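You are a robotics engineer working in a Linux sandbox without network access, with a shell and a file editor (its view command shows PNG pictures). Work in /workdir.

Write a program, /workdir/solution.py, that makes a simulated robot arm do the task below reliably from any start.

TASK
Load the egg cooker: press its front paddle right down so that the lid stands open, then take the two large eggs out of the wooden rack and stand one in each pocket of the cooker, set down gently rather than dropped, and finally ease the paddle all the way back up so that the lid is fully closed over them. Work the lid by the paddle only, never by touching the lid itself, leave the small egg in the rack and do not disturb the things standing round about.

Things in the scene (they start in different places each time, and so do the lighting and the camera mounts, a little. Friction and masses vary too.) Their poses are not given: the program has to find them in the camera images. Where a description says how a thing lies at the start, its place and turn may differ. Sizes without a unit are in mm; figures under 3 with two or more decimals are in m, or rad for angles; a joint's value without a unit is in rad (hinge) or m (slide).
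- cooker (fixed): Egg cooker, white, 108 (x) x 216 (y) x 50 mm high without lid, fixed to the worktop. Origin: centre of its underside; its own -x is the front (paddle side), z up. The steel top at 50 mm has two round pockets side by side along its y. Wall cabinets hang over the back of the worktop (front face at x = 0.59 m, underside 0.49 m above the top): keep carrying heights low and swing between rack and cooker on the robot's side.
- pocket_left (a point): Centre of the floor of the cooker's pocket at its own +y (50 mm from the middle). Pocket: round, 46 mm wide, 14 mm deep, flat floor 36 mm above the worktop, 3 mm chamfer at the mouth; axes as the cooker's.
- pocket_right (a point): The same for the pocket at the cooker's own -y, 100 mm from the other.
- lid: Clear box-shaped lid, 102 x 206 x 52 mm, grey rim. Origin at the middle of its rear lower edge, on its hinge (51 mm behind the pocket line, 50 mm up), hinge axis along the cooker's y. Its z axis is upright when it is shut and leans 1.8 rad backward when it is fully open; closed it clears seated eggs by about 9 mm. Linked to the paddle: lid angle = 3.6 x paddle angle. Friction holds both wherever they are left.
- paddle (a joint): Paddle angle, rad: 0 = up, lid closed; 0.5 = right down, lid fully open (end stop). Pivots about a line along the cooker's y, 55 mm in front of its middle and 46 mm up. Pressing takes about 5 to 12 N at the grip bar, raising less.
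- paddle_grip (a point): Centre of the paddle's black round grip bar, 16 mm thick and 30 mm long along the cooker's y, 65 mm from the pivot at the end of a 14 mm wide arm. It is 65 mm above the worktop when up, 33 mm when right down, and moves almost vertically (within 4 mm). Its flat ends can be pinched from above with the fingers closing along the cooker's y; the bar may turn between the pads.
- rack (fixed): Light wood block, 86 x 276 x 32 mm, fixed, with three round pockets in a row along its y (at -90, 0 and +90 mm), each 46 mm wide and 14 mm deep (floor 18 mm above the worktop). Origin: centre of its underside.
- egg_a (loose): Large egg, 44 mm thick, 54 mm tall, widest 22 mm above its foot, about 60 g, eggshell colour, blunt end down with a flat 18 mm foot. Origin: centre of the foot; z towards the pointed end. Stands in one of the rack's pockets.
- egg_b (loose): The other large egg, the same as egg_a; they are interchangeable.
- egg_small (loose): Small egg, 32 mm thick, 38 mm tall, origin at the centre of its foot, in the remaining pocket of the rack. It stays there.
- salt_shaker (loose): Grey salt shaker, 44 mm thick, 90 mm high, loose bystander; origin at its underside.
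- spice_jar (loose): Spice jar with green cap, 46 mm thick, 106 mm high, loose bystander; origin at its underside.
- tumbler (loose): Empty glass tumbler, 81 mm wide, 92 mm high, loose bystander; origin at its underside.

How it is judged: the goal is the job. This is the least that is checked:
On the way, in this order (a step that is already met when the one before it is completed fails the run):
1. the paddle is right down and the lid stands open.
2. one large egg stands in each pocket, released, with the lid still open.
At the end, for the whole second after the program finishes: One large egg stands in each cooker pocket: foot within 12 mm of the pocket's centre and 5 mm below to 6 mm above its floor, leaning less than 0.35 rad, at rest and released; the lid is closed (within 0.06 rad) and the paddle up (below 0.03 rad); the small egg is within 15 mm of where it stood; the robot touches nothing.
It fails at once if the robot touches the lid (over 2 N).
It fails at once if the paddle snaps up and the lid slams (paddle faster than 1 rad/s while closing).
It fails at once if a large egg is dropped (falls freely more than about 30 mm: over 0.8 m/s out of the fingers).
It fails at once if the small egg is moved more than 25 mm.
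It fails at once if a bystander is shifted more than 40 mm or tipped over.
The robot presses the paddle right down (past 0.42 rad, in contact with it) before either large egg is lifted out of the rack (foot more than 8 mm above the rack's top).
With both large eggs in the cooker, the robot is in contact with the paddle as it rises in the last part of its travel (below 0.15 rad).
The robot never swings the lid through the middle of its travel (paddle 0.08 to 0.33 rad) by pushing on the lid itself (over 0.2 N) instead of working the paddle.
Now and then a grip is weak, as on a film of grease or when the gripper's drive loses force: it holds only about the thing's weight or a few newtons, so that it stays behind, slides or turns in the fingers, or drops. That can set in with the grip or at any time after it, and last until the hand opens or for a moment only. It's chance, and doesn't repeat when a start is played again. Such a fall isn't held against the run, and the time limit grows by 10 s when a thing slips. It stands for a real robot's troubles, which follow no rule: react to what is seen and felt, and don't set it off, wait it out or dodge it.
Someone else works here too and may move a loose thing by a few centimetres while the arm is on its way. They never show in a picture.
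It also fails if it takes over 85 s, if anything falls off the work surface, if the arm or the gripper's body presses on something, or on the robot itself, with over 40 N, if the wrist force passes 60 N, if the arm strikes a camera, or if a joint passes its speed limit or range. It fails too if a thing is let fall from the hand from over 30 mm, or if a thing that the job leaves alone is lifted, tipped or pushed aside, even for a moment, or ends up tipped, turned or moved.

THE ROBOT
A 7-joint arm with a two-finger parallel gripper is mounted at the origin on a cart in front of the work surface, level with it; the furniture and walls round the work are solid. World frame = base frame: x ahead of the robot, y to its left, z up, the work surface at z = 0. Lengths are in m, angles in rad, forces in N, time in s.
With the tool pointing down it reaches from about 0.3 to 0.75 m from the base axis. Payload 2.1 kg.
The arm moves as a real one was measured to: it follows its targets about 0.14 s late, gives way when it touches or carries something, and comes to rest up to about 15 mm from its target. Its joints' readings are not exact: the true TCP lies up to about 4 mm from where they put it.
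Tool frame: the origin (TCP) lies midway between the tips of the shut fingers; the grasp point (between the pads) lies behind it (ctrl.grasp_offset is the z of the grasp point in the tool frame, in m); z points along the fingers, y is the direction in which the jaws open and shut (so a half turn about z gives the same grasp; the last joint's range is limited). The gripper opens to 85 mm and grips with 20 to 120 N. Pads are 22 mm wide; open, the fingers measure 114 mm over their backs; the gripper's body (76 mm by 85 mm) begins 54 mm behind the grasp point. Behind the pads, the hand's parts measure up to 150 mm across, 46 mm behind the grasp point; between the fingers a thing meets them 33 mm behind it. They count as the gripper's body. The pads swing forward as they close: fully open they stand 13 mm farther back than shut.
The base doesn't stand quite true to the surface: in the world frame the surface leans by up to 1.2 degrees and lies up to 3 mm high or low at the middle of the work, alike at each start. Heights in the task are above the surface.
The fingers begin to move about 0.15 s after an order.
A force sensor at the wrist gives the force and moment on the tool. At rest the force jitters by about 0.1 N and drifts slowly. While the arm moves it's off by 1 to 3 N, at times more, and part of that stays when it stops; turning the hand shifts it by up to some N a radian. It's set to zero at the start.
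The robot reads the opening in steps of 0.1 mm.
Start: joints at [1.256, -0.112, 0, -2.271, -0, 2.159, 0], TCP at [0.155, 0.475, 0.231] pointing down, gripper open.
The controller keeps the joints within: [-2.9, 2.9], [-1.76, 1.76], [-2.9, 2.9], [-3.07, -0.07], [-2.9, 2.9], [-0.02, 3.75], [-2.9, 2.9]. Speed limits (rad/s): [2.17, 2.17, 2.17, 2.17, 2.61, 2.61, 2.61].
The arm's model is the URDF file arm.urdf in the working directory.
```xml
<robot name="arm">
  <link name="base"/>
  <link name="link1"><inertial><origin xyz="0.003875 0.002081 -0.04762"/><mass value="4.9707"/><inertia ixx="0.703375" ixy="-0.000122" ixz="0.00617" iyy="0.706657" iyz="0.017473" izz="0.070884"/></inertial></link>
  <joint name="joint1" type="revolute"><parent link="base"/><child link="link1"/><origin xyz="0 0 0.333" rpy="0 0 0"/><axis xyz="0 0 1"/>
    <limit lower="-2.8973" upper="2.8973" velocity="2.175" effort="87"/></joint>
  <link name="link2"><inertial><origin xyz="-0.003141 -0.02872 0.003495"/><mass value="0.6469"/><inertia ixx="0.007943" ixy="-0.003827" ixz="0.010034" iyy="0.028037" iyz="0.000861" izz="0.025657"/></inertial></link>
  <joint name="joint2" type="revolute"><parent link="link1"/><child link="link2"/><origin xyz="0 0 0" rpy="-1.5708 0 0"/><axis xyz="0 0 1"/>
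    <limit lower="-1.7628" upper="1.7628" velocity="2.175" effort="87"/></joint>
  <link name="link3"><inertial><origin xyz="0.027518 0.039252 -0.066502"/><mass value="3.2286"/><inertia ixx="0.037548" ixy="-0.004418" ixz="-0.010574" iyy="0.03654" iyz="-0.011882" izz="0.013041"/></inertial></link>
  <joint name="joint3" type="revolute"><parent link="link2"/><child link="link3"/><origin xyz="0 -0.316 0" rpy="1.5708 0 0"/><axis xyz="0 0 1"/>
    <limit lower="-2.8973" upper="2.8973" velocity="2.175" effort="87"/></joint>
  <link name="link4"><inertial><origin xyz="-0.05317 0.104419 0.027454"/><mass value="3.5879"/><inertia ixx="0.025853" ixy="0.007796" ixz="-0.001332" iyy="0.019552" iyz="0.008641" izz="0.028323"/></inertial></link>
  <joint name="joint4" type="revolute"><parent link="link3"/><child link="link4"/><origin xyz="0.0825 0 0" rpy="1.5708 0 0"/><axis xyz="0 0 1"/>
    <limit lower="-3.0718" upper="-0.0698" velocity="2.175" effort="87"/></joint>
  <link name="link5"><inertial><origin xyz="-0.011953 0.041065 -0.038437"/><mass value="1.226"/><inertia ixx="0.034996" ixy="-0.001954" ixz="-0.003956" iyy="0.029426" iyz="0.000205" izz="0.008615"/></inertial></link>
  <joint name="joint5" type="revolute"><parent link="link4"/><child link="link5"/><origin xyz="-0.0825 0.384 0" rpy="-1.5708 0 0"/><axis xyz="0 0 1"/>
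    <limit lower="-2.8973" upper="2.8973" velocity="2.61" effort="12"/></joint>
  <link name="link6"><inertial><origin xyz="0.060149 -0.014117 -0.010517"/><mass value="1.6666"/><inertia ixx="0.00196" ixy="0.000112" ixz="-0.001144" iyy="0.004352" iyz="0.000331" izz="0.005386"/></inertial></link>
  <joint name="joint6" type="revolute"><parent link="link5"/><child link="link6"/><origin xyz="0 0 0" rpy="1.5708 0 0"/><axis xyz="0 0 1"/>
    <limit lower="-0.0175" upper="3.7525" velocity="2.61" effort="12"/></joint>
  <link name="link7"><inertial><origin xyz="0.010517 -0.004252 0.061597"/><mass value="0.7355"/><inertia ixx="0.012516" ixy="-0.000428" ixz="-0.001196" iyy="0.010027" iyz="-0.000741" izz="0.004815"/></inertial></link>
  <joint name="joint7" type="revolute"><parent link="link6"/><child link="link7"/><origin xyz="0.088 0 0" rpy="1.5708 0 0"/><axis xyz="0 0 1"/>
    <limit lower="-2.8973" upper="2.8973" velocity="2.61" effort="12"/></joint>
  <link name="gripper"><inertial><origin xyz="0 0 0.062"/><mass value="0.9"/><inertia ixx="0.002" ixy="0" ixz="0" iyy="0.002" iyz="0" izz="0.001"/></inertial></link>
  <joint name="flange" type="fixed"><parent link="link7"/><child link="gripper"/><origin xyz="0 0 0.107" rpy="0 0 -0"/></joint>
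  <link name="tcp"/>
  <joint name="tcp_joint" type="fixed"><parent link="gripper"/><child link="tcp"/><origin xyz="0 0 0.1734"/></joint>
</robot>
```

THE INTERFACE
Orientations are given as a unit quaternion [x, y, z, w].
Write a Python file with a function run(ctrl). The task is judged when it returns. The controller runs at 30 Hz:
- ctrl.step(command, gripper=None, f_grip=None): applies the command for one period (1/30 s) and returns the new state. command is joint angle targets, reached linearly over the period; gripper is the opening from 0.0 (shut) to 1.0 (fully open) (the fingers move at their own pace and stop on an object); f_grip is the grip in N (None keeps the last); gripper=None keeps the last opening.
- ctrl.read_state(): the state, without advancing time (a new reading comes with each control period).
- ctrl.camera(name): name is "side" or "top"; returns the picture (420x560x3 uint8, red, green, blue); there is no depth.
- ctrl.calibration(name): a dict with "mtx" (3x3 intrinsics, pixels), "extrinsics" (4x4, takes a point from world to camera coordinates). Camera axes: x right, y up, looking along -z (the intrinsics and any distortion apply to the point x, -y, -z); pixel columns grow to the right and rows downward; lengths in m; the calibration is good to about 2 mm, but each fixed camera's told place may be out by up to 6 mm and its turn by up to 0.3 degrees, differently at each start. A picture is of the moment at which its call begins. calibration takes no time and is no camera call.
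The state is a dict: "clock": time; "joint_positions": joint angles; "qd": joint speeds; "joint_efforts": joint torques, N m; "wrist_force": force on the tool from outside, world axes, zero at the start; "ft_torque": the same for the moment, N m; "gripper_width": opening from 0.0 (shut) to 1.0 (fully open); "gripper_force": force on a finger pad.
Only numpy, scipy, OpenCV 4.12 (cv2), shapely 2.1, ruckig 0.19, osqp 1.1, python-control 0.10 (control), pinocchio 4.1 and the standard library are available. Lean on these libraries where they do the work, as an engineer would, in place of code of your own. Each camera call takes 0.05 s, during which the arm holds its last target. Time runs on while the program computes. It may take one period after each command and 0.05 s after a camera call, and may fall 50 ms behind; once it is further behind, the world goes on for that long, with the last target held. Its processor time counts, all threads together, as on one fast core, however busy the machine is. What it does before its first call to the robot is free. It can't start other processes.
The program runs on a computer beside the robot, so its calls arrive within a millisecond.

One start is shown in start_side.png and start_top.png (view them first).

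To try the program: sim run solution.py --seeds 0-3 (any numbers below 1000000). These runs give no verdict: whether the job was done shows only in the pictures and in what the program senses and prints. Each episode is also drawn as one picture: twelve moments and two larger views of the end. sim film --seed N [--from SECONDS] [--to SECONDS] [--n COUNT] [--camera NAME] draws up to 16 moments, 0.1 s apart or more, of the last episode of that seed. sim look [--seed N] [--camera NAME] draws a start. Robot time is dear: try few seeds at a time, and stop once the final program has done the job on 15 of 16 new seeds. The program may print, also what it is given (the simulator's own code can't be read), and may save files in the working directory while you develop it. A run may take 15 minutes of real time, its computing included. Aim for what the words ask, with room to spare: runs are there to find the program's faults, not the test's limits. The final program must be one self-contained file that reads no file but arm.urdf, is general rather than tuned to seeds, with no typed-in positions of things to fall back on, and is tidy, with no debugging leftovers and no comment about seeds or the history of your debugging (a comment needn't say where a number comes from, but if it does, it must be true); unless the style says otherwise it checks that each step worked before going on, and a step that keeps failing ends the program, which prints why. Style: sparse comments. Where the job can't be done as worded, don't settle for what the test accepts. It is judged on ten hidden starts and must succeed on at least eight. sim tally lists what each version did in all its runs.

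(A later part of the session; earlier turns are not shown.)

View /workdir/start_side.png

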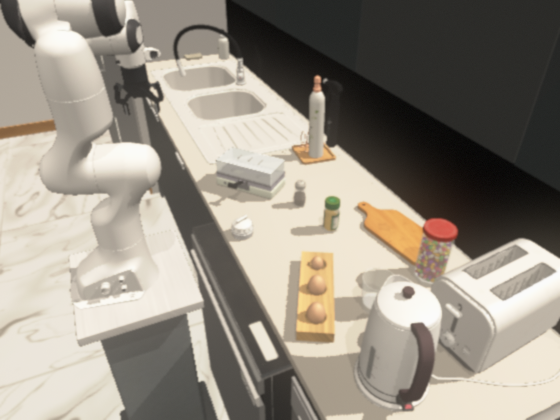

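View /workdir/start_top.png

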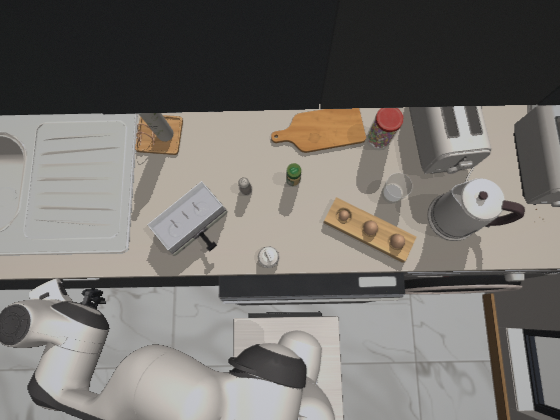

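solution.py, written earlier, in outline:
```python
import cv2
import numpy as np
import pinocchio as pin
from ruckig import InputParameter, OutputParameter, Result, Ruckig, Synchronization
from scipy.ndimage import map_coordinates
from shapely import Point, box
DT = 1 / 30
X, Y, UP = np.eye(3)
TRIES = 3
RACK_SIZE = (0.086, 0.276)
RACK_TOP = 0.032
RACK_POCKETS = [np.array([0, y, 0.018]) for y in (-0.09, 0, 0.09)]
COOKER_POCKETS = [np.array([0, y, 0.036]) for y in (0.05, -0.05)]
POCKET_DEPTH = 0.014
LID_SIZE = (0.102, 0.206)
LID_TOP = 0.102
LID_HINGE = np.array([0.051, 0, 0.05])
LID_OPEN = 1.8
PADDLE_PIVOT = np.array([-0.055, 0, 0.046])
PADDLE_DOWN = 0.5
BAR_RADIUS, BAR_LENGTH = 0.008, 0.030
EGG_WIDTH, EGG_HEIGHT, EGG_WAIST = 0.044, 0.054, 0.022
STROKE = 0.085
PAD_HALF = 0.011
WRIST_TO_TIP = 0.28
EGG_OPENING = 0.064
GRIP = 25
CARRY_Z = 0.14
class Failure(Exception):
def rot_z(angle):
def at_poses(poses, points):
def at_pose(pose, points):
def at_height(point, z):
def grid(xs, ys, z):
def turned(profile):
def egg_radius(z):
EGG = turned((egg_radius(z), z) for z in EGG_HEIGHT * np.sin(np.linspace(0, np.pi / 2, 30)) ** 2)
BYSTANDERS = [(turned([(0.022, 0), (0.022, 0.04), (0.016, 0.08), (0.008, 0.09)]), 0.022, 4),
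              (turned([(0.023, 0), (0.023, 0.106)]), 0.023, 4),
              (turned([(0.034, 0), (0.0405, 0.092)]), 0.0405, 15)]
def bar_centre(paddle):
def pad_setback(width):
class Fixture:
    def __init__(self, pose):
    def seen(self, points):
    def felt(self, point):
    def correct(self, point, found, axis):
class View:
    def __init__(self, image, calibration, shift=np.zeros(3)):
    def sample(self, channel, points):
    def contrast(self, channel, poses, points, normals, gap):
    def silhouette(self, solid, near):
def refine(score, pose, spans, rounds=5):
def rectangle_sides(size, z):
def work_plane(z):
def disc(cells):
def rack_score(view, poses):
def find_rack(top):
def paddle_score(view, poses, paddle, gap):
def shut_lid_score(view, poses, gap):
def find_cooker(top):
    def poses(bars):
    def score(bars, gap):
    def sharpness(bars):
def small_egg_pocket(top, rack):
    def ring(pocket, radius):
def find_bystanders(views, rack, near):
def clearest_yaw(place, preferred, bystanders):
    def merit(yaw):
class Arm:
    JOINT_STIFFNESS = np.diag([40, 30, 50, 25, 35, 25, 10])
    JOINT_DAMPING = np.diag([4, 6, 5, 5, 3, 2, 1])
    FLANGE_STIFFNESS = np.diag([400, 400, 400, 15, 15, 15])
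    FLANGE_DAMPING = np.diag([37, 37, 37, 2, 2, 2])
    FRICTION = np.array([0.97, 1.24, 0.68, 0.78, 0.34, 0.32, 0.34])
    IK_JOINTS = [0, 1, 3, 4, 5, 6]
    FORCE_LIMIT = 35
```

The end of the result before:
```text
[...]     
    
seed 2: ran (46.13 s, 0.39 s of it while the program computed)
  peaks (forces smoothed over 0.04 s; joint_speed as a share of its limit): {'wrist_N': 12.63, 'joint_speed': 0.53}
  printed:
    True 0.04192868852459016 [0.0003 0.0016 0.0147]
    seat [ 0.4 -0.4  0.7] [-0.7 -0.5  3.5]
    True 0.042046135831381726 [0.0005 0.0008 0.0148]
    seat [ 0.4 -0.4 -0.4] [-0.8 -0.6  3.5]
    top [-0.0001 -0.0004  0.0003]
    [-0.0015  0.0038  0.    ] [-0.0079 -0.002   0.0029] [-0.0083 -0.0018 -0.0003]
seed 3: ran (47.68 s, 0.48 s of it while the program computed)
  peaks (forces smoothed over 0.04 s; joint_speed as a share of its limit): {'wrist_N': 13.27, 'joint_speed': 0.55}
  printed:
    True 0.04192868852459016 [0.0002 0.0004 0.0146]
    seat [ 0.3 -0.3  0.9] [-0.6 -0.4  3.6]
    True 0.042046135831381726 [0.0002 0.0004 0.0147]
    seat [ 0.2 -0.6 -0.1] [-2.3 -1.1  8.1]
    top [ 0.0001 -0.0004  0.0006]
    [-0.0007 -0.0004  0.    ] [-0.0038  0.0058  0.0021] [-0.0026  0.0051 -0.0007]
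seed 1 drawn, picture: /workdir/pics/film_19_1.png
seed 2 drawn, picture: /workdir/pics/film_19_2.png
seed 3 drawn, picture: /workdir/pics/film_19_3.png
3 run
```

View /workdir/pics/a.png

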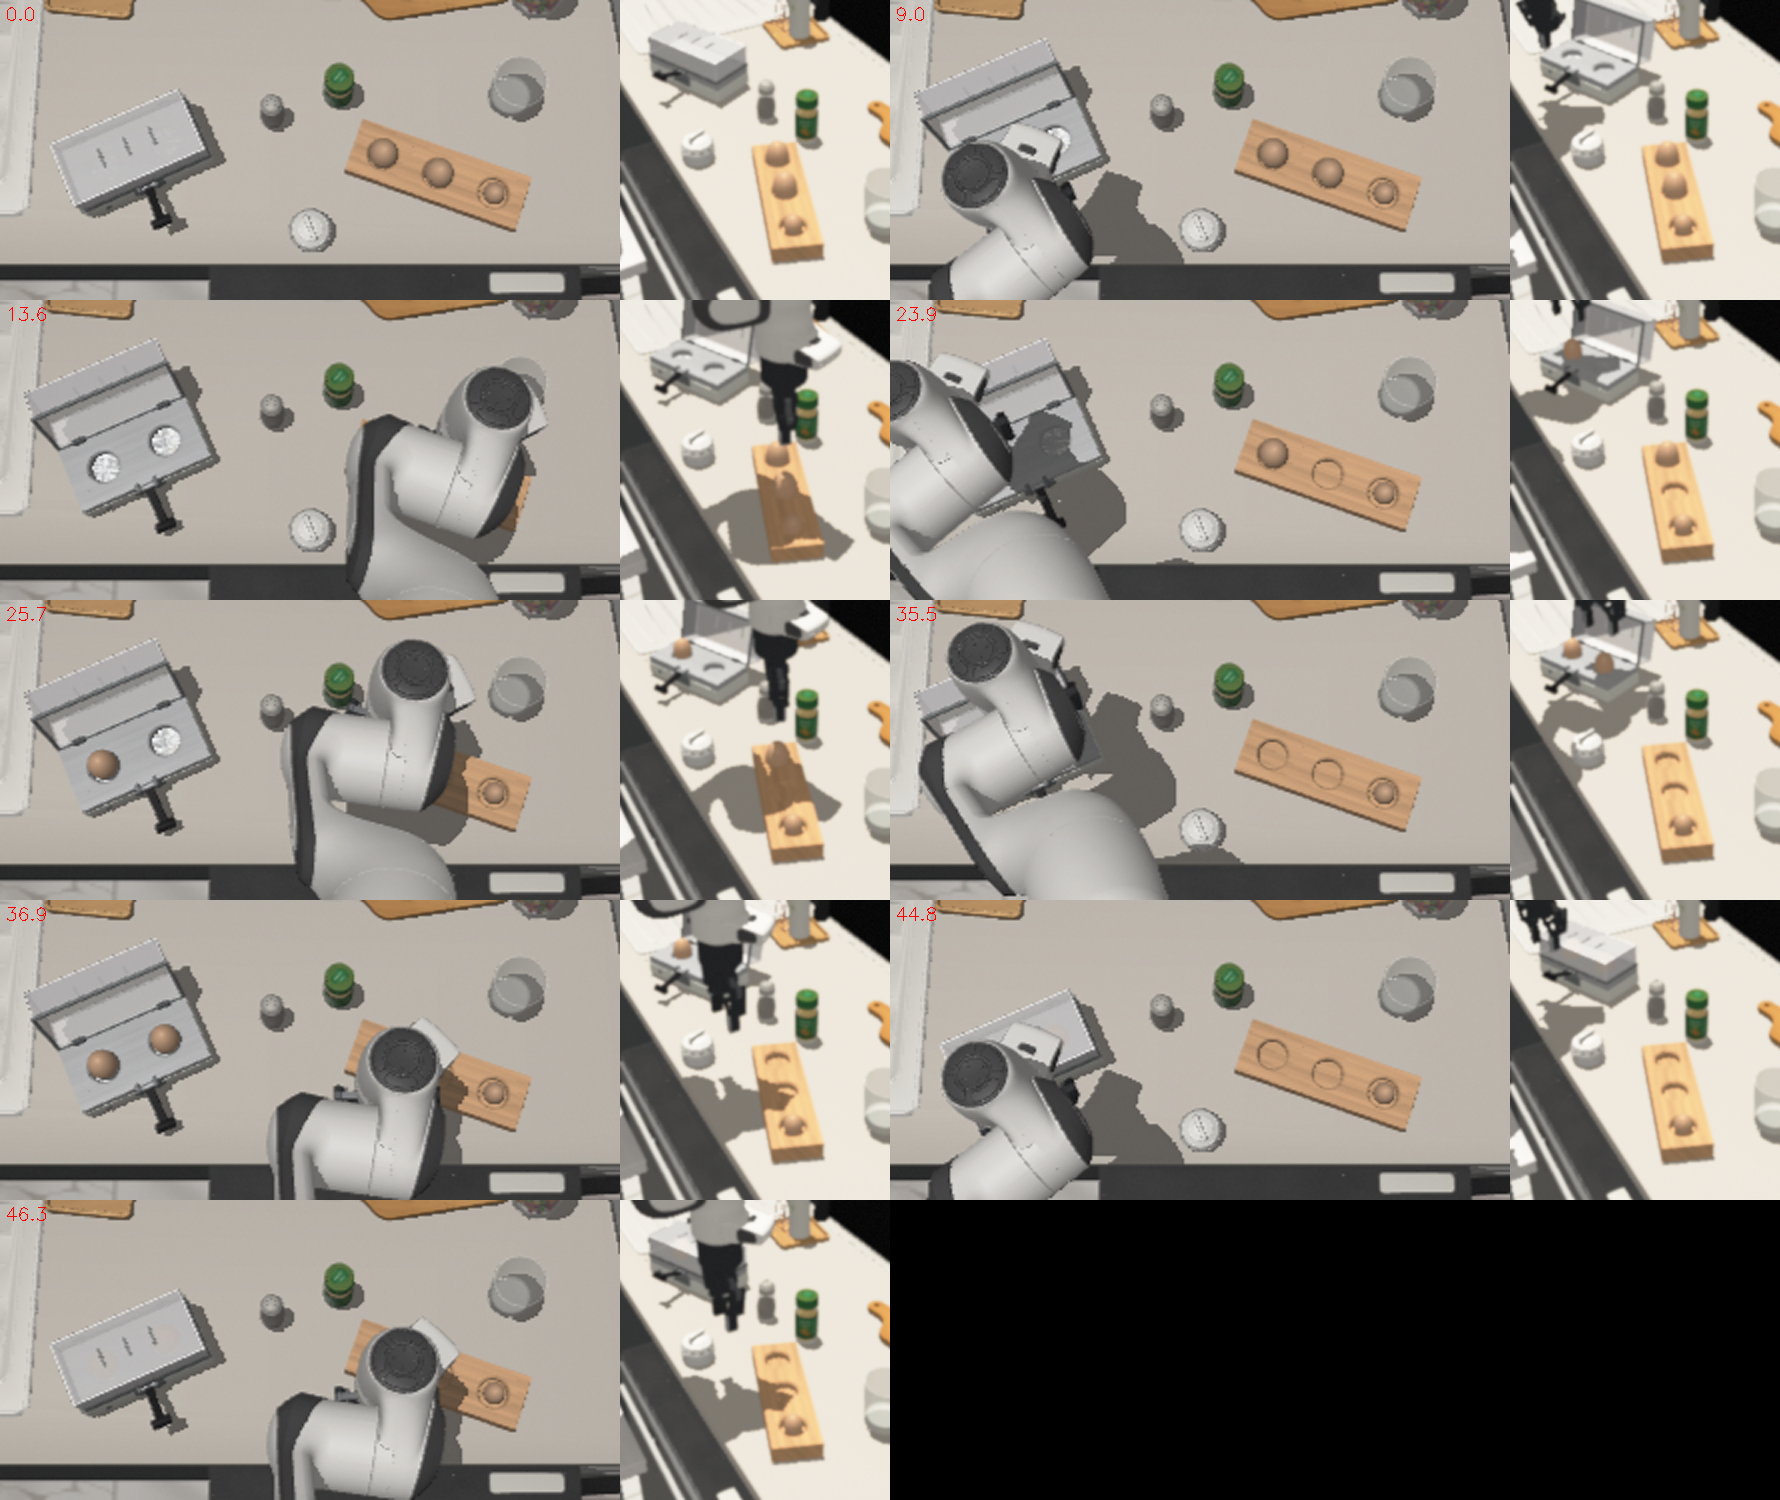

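```bash
cd /workdir; cat > tv3.py <<'E'
import pickle,time; from solution import *
from scipy.optimize import minimize
np.set_printoptions(precision=2,suppress=True,linewidth=200)
def shell(v,c): return np.exp(-.5*(((cv2.blur(v.pink,(3,3))-c[0])/.045)**2+((v.warm-c[1])/.08)**2))
def lid_angle(v,ck):
    A=np.arange(0,2.0,.02);S=[]
    for a in A:
        R=pin.utils.rotate('y',a);p=LID_HINGE+R@(-.102*X)+np.outer(np.linspace(-.09,.09,30),Y)
        f=lambda d:v.sample(v.light,ck.seen(p+d*R@UP)).mean()
        S.append(min(f(.006),f(-.006))-f(0))
    return A[np.argmax(S)],max(S),max(S[86:95])
def fit(views,centre,axis):
    def cost(x):
        R=pin.exp3(np.r_[x[4:6],0]);S=(EGG-EGG_WAIST*UP)@R.T;t=0
        for k,v in enumerate(views):
            c=centre+np.r_[x[2*k:2*k+2],0]*.02
            t+=np.tanh(v.contrast(v.warm,at_height(c,0),*v.silhouette(S,c),.002)*4).mean()
        return -t
    r=minimize(cost,np.zeros(6),method='Nelder-Mead',options=dict(initial_simplex=np.vstack([np.zeros(6),np.eye(6)*.15]),maxfev=300));return r.x[:4]*20,r.x[4:],r.fun
T=[]
for s in range(4):
    L,I,M=pickle.load(open(f'data/run{s}.pkl','rb'));ck,rk=Fixture(M['c']),Fixture(M['r']);C=None
    for n,(a,b) in enumerate(zip(I[::2],I[1::2])):
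        V=[View(*a[2:]),View(*b[2:],M['shift'])]
        pts=lambda v,p:(v.silhouette((EGG-.03*UP)*.6,p*[1,1,0])[0]+p+.03*UP)
        if C is None:
            C=[[np.median([v.sample(ch,pts(v,rk.seen(p))) for i,p in enumerate(RACK_POCKETS) if i!=M['small']]) for ch in(v.pink,v.warm)] for v in V];print(np.array(C))
        P=[rk.seen(p) for p in RACK_POCKETS]+[ck.seen(p) for p in COOKER_POCKETS]
        print('%.1f'%a[0],*[np.array([v.sample(shell(v,c),pts(v,p)).mean() for p in P]) for v,c in zip(V,C)],np.array(lid_angle(V[0],ck)),shut_lid_score(V[0],ck.pose,.0025))
        if n in(4,6):
            for p in P[3:4+(n==6)]: t=time.time();print('    ',*fit(V,p+EGG_WAIST*UP,UP),time.time()-t)
        if n in(3,4): T.append(np.hstack([shell(v,c)[100:380,100:540] for v,c in zip(V,C)])*255)
cv2.imwrite('pics/a.png',np.vstack([np.hstack(T[i:i+2]) for i in range(0,8,2)]).astype(np.uint8))
E
python tv3.py
```

View /workdir/pics/a.png

```text
[[ 0.    0.19]
 [-0.02  0.22]]
0.0 [0.95 1.   1.   0.07 0.07] [0.59 0.88 0.89 0.04 0.03] [ 1.3   0.02 -0.  ] [0.63]
9.0 [0.95 1.   0.99 0.06 0.08] [0.59 0.88 0.89 0.03 0.03] [1.82 0.26 0.26] [0.17]
13.6 [0.09 0.09 0.08 0.06 0.06] [0.86 0.99 0.94 0.03 0.03] [1.28 0.39 0.26] [0.11]
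23.9 [0.95 0.62 1.   0.08 0.07] [0.59 0.14 0.89 0.96 0.03] [1.84 0.16 0.16] [0.16]
25.7 [0.94 0.07 0.09 0.99 0.06] [0.6  0.6  0.99 0.94 0.03] [1.28 0.39 0.26] [0.12]
     [ 2.37 -0.8   5.13  5.92] [-0.07 -0.08] -0.7446271777153015 0.16475367546081543
35.5 [0.95 0.63 0.62 0.09 0.1 ] [0.59 0.13 0.19 0.93 0.97] [1.82 0.09 0.09] [0.23]
36.9 [0.95 0.34 0.06 0.99 1.  ] [0.59 0.26 0.18 0.93 0.  ] [1.28 0.39 0.26] [0.12]
     [ 2.42 -0.71  4.78  5.13] [-0.07 -0.07] -0.7392196655273438 0.15797901153564453
     [ 0.52 -2.41  3.32  0.13] [ 0.01 -0.04] -0.49275028705596924 0.14503908157348633
44.8 [0.95 0.61 0.62 0.06 0.12] [0.59 0.14 0.17 0.09 0.08] [ 0.24  0.03 -0.  ] [0.49]
46.3 [0.95 0.32 0.07 0.13 0.13] [0.59 0.24 0.18 0.09 0.  ] [ 1.3   0.02 -0.  ] [0.62]
[[-0.01  0.21]
 [-0.03  0.26]]
0.0 [0.99 0.73 0.99 0.05 0.05] [0.72 0.49 0.73 0.03 0.03] [1.26 0.03 0.  ] [0.53]
8.7 [0.99 0.72 1.   0.06 0.1 ] [0.73 0.49 0.74 0.02 0.02] [1.82 0.2  0.2 ] [0.24]
13.6 [0.1  0.08 0.99 0.03 0.04] [0.98 0.52 0.44 0.02 0.04] [1.26 0.31 0.2 ] [0.16]
23.7 [0.05 0.72 0.99 0.08 0.04] [0.   0.49 0.74 0.96 0.02] [1.24 0.1  0.09] [0.14]
25.7 [0.05 0.08 0.09 1.   0.04] [0.   0.49 0.98 0.77 0.02] [1.26 0.31 0.2 ] [0.16]
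     [ 0.93 -0.    5.47  7.63] [ 0.28 -0.18] -0.8595402836799622 0.15354228019714355
[[ 0.01  0.2 ]
 [-0.02  0.22]]
0.0 [0.77 1.   0.99 0.05 0.05] [0.52 0.95 0.97 0.03 0.03] [0.   0.06 0.  ] [0.57]
8.5 [0.76 0.99 0.99 0.08 0.07] [0.52 0.96 0.97 0.03 0.04] [1.26 0.29 0.24] [0.21]
13.0 [0.07 0.08 0.09 0.06 0.07] [0.51 0.97 0.98 0.03 0.04] [1.26 0.63 0.24] [0.12]
22.7 [0.76 0.05 0.99 0.08 0.07] [0.52 0.01 0.98 0.91 0.04] [1.26 0.31 0.19] [0.13]
24.6 [0.8  0.08 0.08 0.98 0.07] [0.59 0.01 0.99 0.89 0.04] [1.26 0.63 0.24] [0.12]
     [ 2.2   0.26  5.9  17.98] [ 0.12 -0.08] -0.7952970266342163 0.15134572982788086
33.9 [0.75 0.05 0.05 0.09 0.09] [0.52 0.01 0.01 0.89 0.96] [1.84 0.07 0.07] [0.23]
35.4 [0.76 0.08 0.1  0.98 0.99] [0.51 0.01 0.01 0.66 0.01] [1.26 0.63 0.24] [0.12]
     [ 1.73 -0.22  1.98 13.93] [-0.01 -0.09] -0.6573764085769653 0.1582164764404297
     [ 1.51 -1.1  -1.14  3.74] [ 0.   -0.04] -0.46373340487480164 0.16259145736694336
43.2 [0.75 0.05 0.05 0.08 0.09] [0.52 0.01 0.01 0.08 0.09] [0.64 0.05 0.  ] [0.38]
44.7 [0.75 0.08 0.1  0.08 0.09] [0.52 0.01 0.01 0.08 0.02] [0.08 0.04 0.  ] [0.35]
[[ 0.02  0.18]
 [-0.01  0.23]]
0.0 [1.   0.76 1.   0.07 0.07] [0.81 0.51 0.8  0.04 0.04] [ 1.26  0.05 -0.  ] [0.36]
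9.2 [1.   0.76 0.99 0.07 0.09] [0.79 0.51 0.79 0.03 0.03] [1.26 0.22 0.05] [0.26]
13.9 [0.09 0.07 1.   0.08 0.08] [0.99 0.62 0.06 0.03 0.05] [1.26 0.29 0.05] [0.24]
23.9 [0.07 0.75 0.99 0.08 0.09] [0.01 0.5  0.8  0.94 0.03] [1.24 0.1  0.02] [0.16]
25.9 [0.08 0.19 0.09 1.   0.08] [0.01 0.57 0.98 0.85 0.03] [1.26 0.29 0.05] [0.24]
     [0.41 1.07 4.55 5.23] [ 0.42 -0.28] -0.7725073099136353 0.15192270278930664
36.0 [0.08 0.76 0.1  0.1  0.1 ] [0.01 0.51 0.01 0.93 0.94] [1.86 0.06 0.06] [0.11]
37.3 [0.09 0.76 0.14 1.   1.  ] [0.01 0.5  0.01 0.41 0.5 ] [1.26 0.29 0.05] [0.24]
     [ 0.35  0.89  2.59 -1.83] [ 0.16 -0.16] -0.5738378763198853 0.16583728790283203
     [0.54 0.3  4.86 4.82] [ 0.18 -0.35] -0.6493961811065674 0.15655255317687988
45.0 [0.08 0.76 0.1  0.07 0.09] [0.01 0.51 0.01 0.09 0.12] [0.7  0.01 0.  ] [0.24]
46.2 [0.09 0.76 0.15 0.13 0.13] [0.01 0.5  0.01 0.06 0.07] [1.28 0.05 0.  ] [0.29]
```

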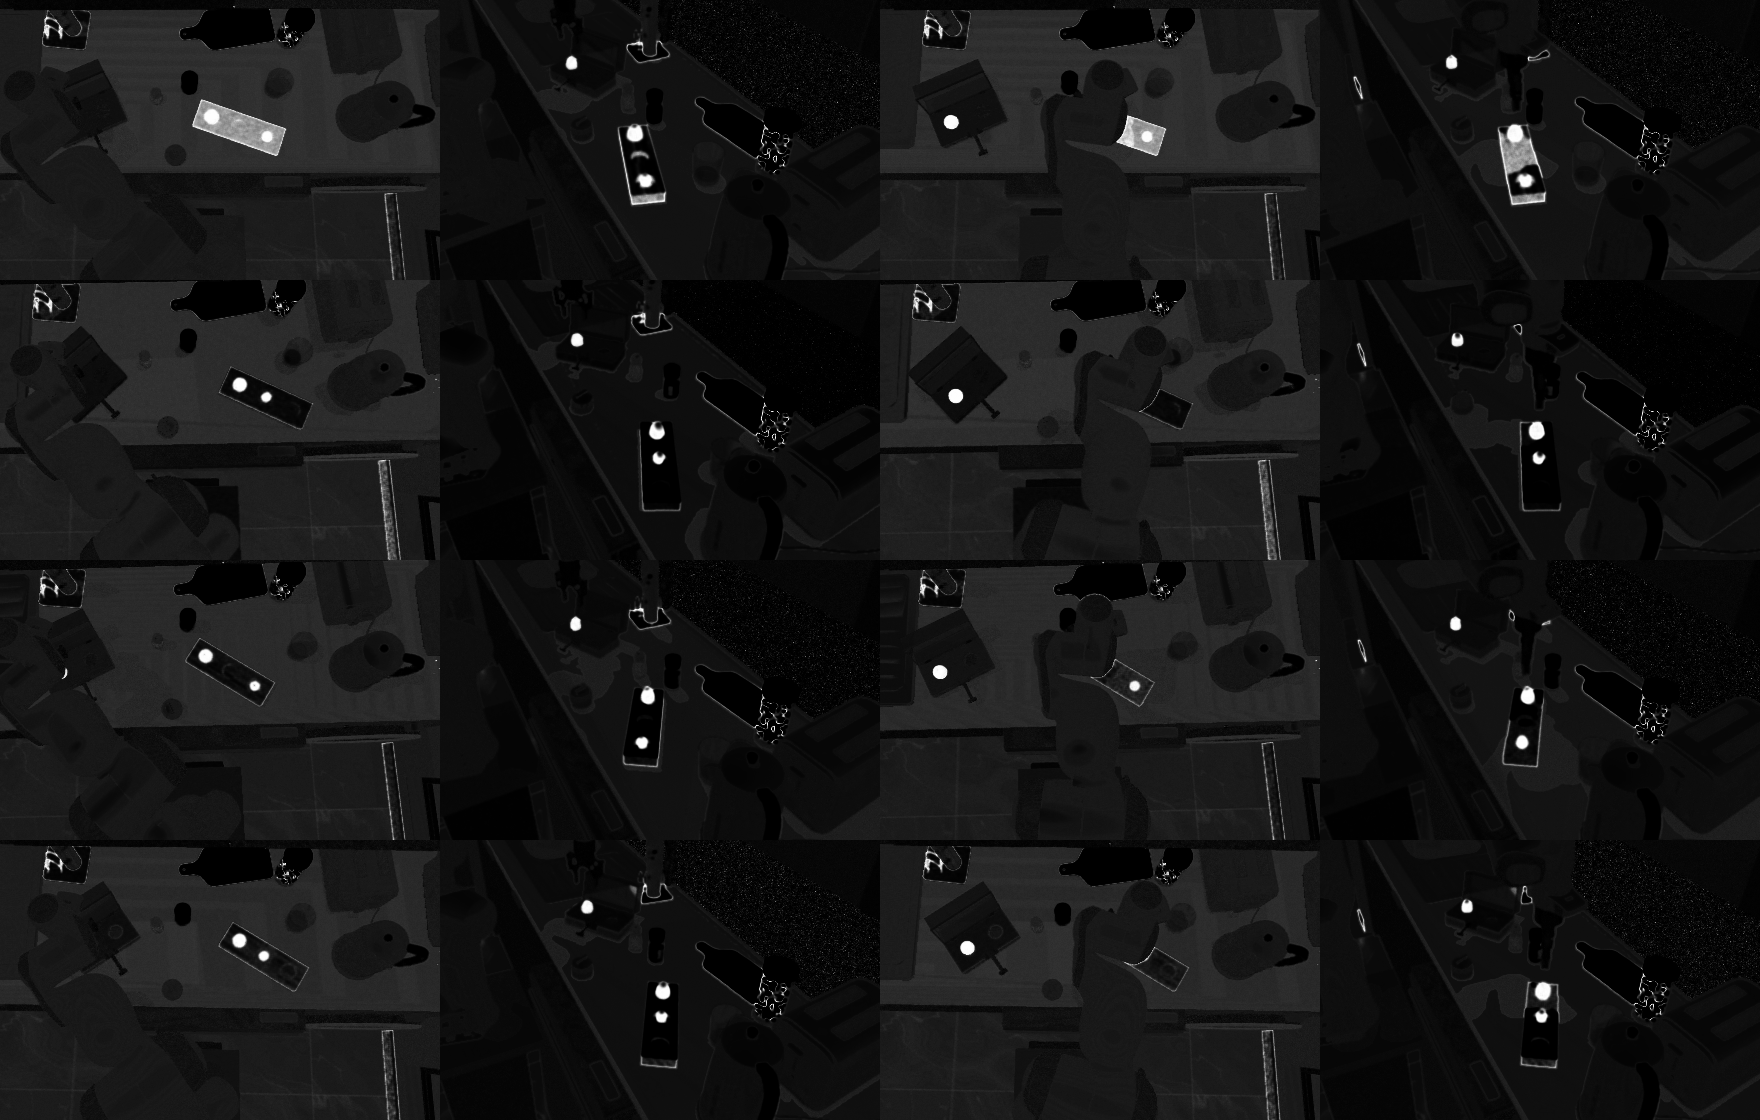

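```bash
cd /workdir; cat > tv4.py <<'E'
import pickle,time; from solution import *
np.set_printoptions(precision=2,suppress=True,linewidth=220)
A=np.linspace(0,2*np.pi,32,endpoint=False);C2=np.c_[np.cos(A),np.sin(A)]
def colours(v,rk,small):
    eggs=np.vstack([turned([(.01,.03),(.014,.022)])+rk.seen(p) for i,p in enumerate(RACK_POCKETS) if i!=small])
    wood=rk.seen(grid([-.035,.035],np.linspace(-.13,.13,30),RACK_TOP)); bg=rk.seen(grid([-.07,.07],np.linspace(-.13,.13,30),0.))
    return [[np.median(v.sample(ch,p)) for p in(eggs,o)] for ch,o in((v.pink,wood),(v.warm,bg))]
def shell(v,c): return np.minimum(*[(ch-o)/(e-o) for ch,(e,o) in zip((cv2.GaussianBlur(v.pink,(3,3),0),v.warm),c)]).clip(0,1)
T=[]
def extent(v,m,c):
    ray=(c-v.eye)/np.linalg.norm(c-v.eye);u=np.cross(ray,X);u/=np.linalg.norm(u);B=np.array([u,np.cross(ray,u)])
    s=np.linspace(-.045,.045,91);g=grid(s,s,0)[...,:2];im=v.sample(m,c+g@B)
    mk=cv2.morphologyEx(np.uint8(im>.5),cv2.MORPH_OPEN,disc(13));_,lab=cv2.connectedComponents(mk);l=np.bincount(lab[35:56,35:56].ravel(),minlength=2)[1:].argmax()+1
    T.append(np.dstack([im*255,im*255,(lab==l)*255]))
    return C2@B,(g[lab==l]@C2.T).max(0)
AX=np.array([[np.sin(t)*np.cos(h),np.sin(t)*np.sin(h),np.cos(t)] for t in np.arange(0,2.1,.1) for h in np.arange(0,6.28,.1)])
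z=EGG_HEIGHT*np.sin(np.linspace(0,np.pi/2,30))**2
N=np.c_[C2,np.ones(32)];PR=np.eye(32)-N@np.linalg.pinv(N)
def fit(E,k):
    r=egg_radius(z)*(1-k*(np.maximum(0,z-.022)/.032)**2);cost=0
    cs=np.linspace(-1,1,201);tab=(np.outer(cs,z-.022)+np.outer(np.sqrt(1-cs**2),r)).max(1)
    for n,h in E: cost=cost+(((h-np.interp(AX@n.T,cs,tab))@PR)**2).mean(1)
    return np.arccos(AX[cost.argmin(),2]),np.sqrt(cost.min()/2)*1e3,np.sqrt(cost[0]/2)*1e3,np.sqrt(cost[AX[:,2]<.5].min()/2)*1e3
def swing(F,V,ck,pts,hinge,angles):
    S=[]
    for a in angles:
        p=ck.seen(hinge+(pts-hinge)@pin.utils.rotate('y',a).T)
        S.append(np.mean([np.corrcoef(f.sample(f.light,ck.seen(pts)),v.sample(v.light,p))[0,1] for f,v in zip(F,V)]))
    return np.array([angles[np.argmax(S)],max(S)])
cube=lambda c,h:c+np.stack(np.meshgrid(*[np.linspace(-x,x,13) for x in h]),-1).reshape(-1,3)
for s in range(4):
    L,I,M=pickle.load(open(f'data/run{s}.pkl','rb'));ck,rk=Fixture(M['c']),Fixture(M['r']);VV=[[View(*a[2:]),View(*b[2:],M['shift'])] for a,b in zip(I[::2],I[1::2])]
    C=[colours(v,rk,M['small']) for v in VV[0]]
    J=[(VV[0],rk.seen(p)) for i,p in enumerate(RACK_POCKETS) if i!=M['small']]+[(VV[4],ck.seen(COOKER_POCKETS[0]))]
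    if len(VV)>6: J+=[([VV[6][0],VV[5][1]],ck.seen(p)) for p in COOKER_POCKETS]
    for V,p in J:
        E=[extent(v,shell(v,c),p+.024*UP) for v,c in zip(V,C)];print(s,*[np.array(fit(E,k)) for k in(0,.12,.25)])
    print(*[swing(VV[0],V,ck,cube(bar_centre(0),(.013,.02,.013)),PADDLE_PIVOT,-np.arange(0,.6,.01)) for V in VV[::2]])
    print(*[swing(VV[0],V,ck,cube([-.03,0,.085],(.03,.1,.025)),LID_HINGE,np.arange(0,.6,.01)) for V in VV[::2]])
cv2.imwrite('pics/a.png',cv2.resize(np.vstack([np.hstack(T[i:i+12]) for i in range(0,36,12)]).astype(np.uint8),None,fx=1.5,fy=1.5))
E
python tv4.py
```

View /workdir/pics/a.png

```text
0 [0.5  0.87 1.07 1.21] [0.6  0.82 1.04 1.14] [0.6  0.78 1.   1.05]
0 [0.4  0.92 1.16 1.23] [0.4  0.87 1.14 1.17] [0.4  0.84 1.11 1.1 ]
0 [0.2  0.56 0.68 1.31] [0.2  0.55 0.67 1.27] [0.2  0.55 0.67 1.23]
0 [0.2  0.57 0.7  1.3 ] [0.2  0.56 0.69 1.26] [0.2  0.56 0.69 1.22]
0 [0.2  0.63 0.7  1.27] [0.2  0.6  0.66 1.24] [0.1  0.59 0.64 1.2 ]
[-0.  1.] [-0.48  0.73] [-0.48  0.73] [-0.48  0.73] [-0.  1.]
[0. 1.] [0.   0.26] [0.   0.12] [0.53 0.17] [0.   0.59]
1 [0.   0.48 0.48 1.58] [0.   0.45 0.45 1.54] [0.   0.46 0.46 1.51]
1 [0.2  0.61 0.69 1.59] [0.1  0.6  0.65 1.56] [0.1  0.6  0.63 1.51]
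1 [0.3  0.63 0.83 1.29] [0.3  0.64 0.83 1.23] [0.3  0.66 0.84 1.16]
[-0.  1.] [-0.45  0.77] [-0.45  0.77]
[0. 1.] [0.   0.15] [0.   0.24]
2 [0.2  0.84 0.91 1.39] [0.2  0.84 0.88 1.38] [0.1  0.85 0.86 1.36]
2 [0.1  0.65 0.69 1.47] [0.1  0.64 0.67 1.47] [0.1  0.64 0.68 1.47]
2 [0.1  0.49 0.54 1.36] [0.1  0.51 0.55 1.37] [0.1  0.56 0.59 1.33]
2 [0.1  0.46 0.51 1.34] [0.1  0.5  0.54 1.3 ] [0.1  0.55 0.59 1.26]
2 [0.1  0.53 0.54 1.48] [0.1  0.53 0.54 1.53] [0.1  0.57 0.57 1.49]
[-0.  1.] [-0.43  0.74] [-0.43  0.74] [-0.43  0.74] [-0.02  0.99]
[0. 1.] [0.   0.25] [0.   0.07] [0.46 0.13] [0.09 0.77]
3 [0.2  0.61 0.76 1.55] [0.2  0.57 0.71 1.55] [0.2  0.54 0.67 1.51]
3 [0.1  0.52 0.55 1.53] [0.1  0.51 0.54 1.47] [0.1  0.52 0.54 1.4 ]
3 [0.4  0.59 0.76 1.15] [0.3  0.6  0.77 1.1 ] [0.3  0.62 0.79 1.05]
3 [0.1  0.55 0.58 1.43] [0.1  0.61 0.63 1.38] [0.1  0.67 0.69 1.34]
3 [0.4  0.57 0.79 1.14] [0.3  0.53 0.74 1.08] [0.3  0.52 0.7  1.02]
[-0.  1.] [-0.44  0.74] [-0.44  0.74] [-0.44  0.74] [-0.01  0.99]
[0. 1.] [0.   0.15] [0.   0.19] [0.41 0.16] [0.07 0.56]
```

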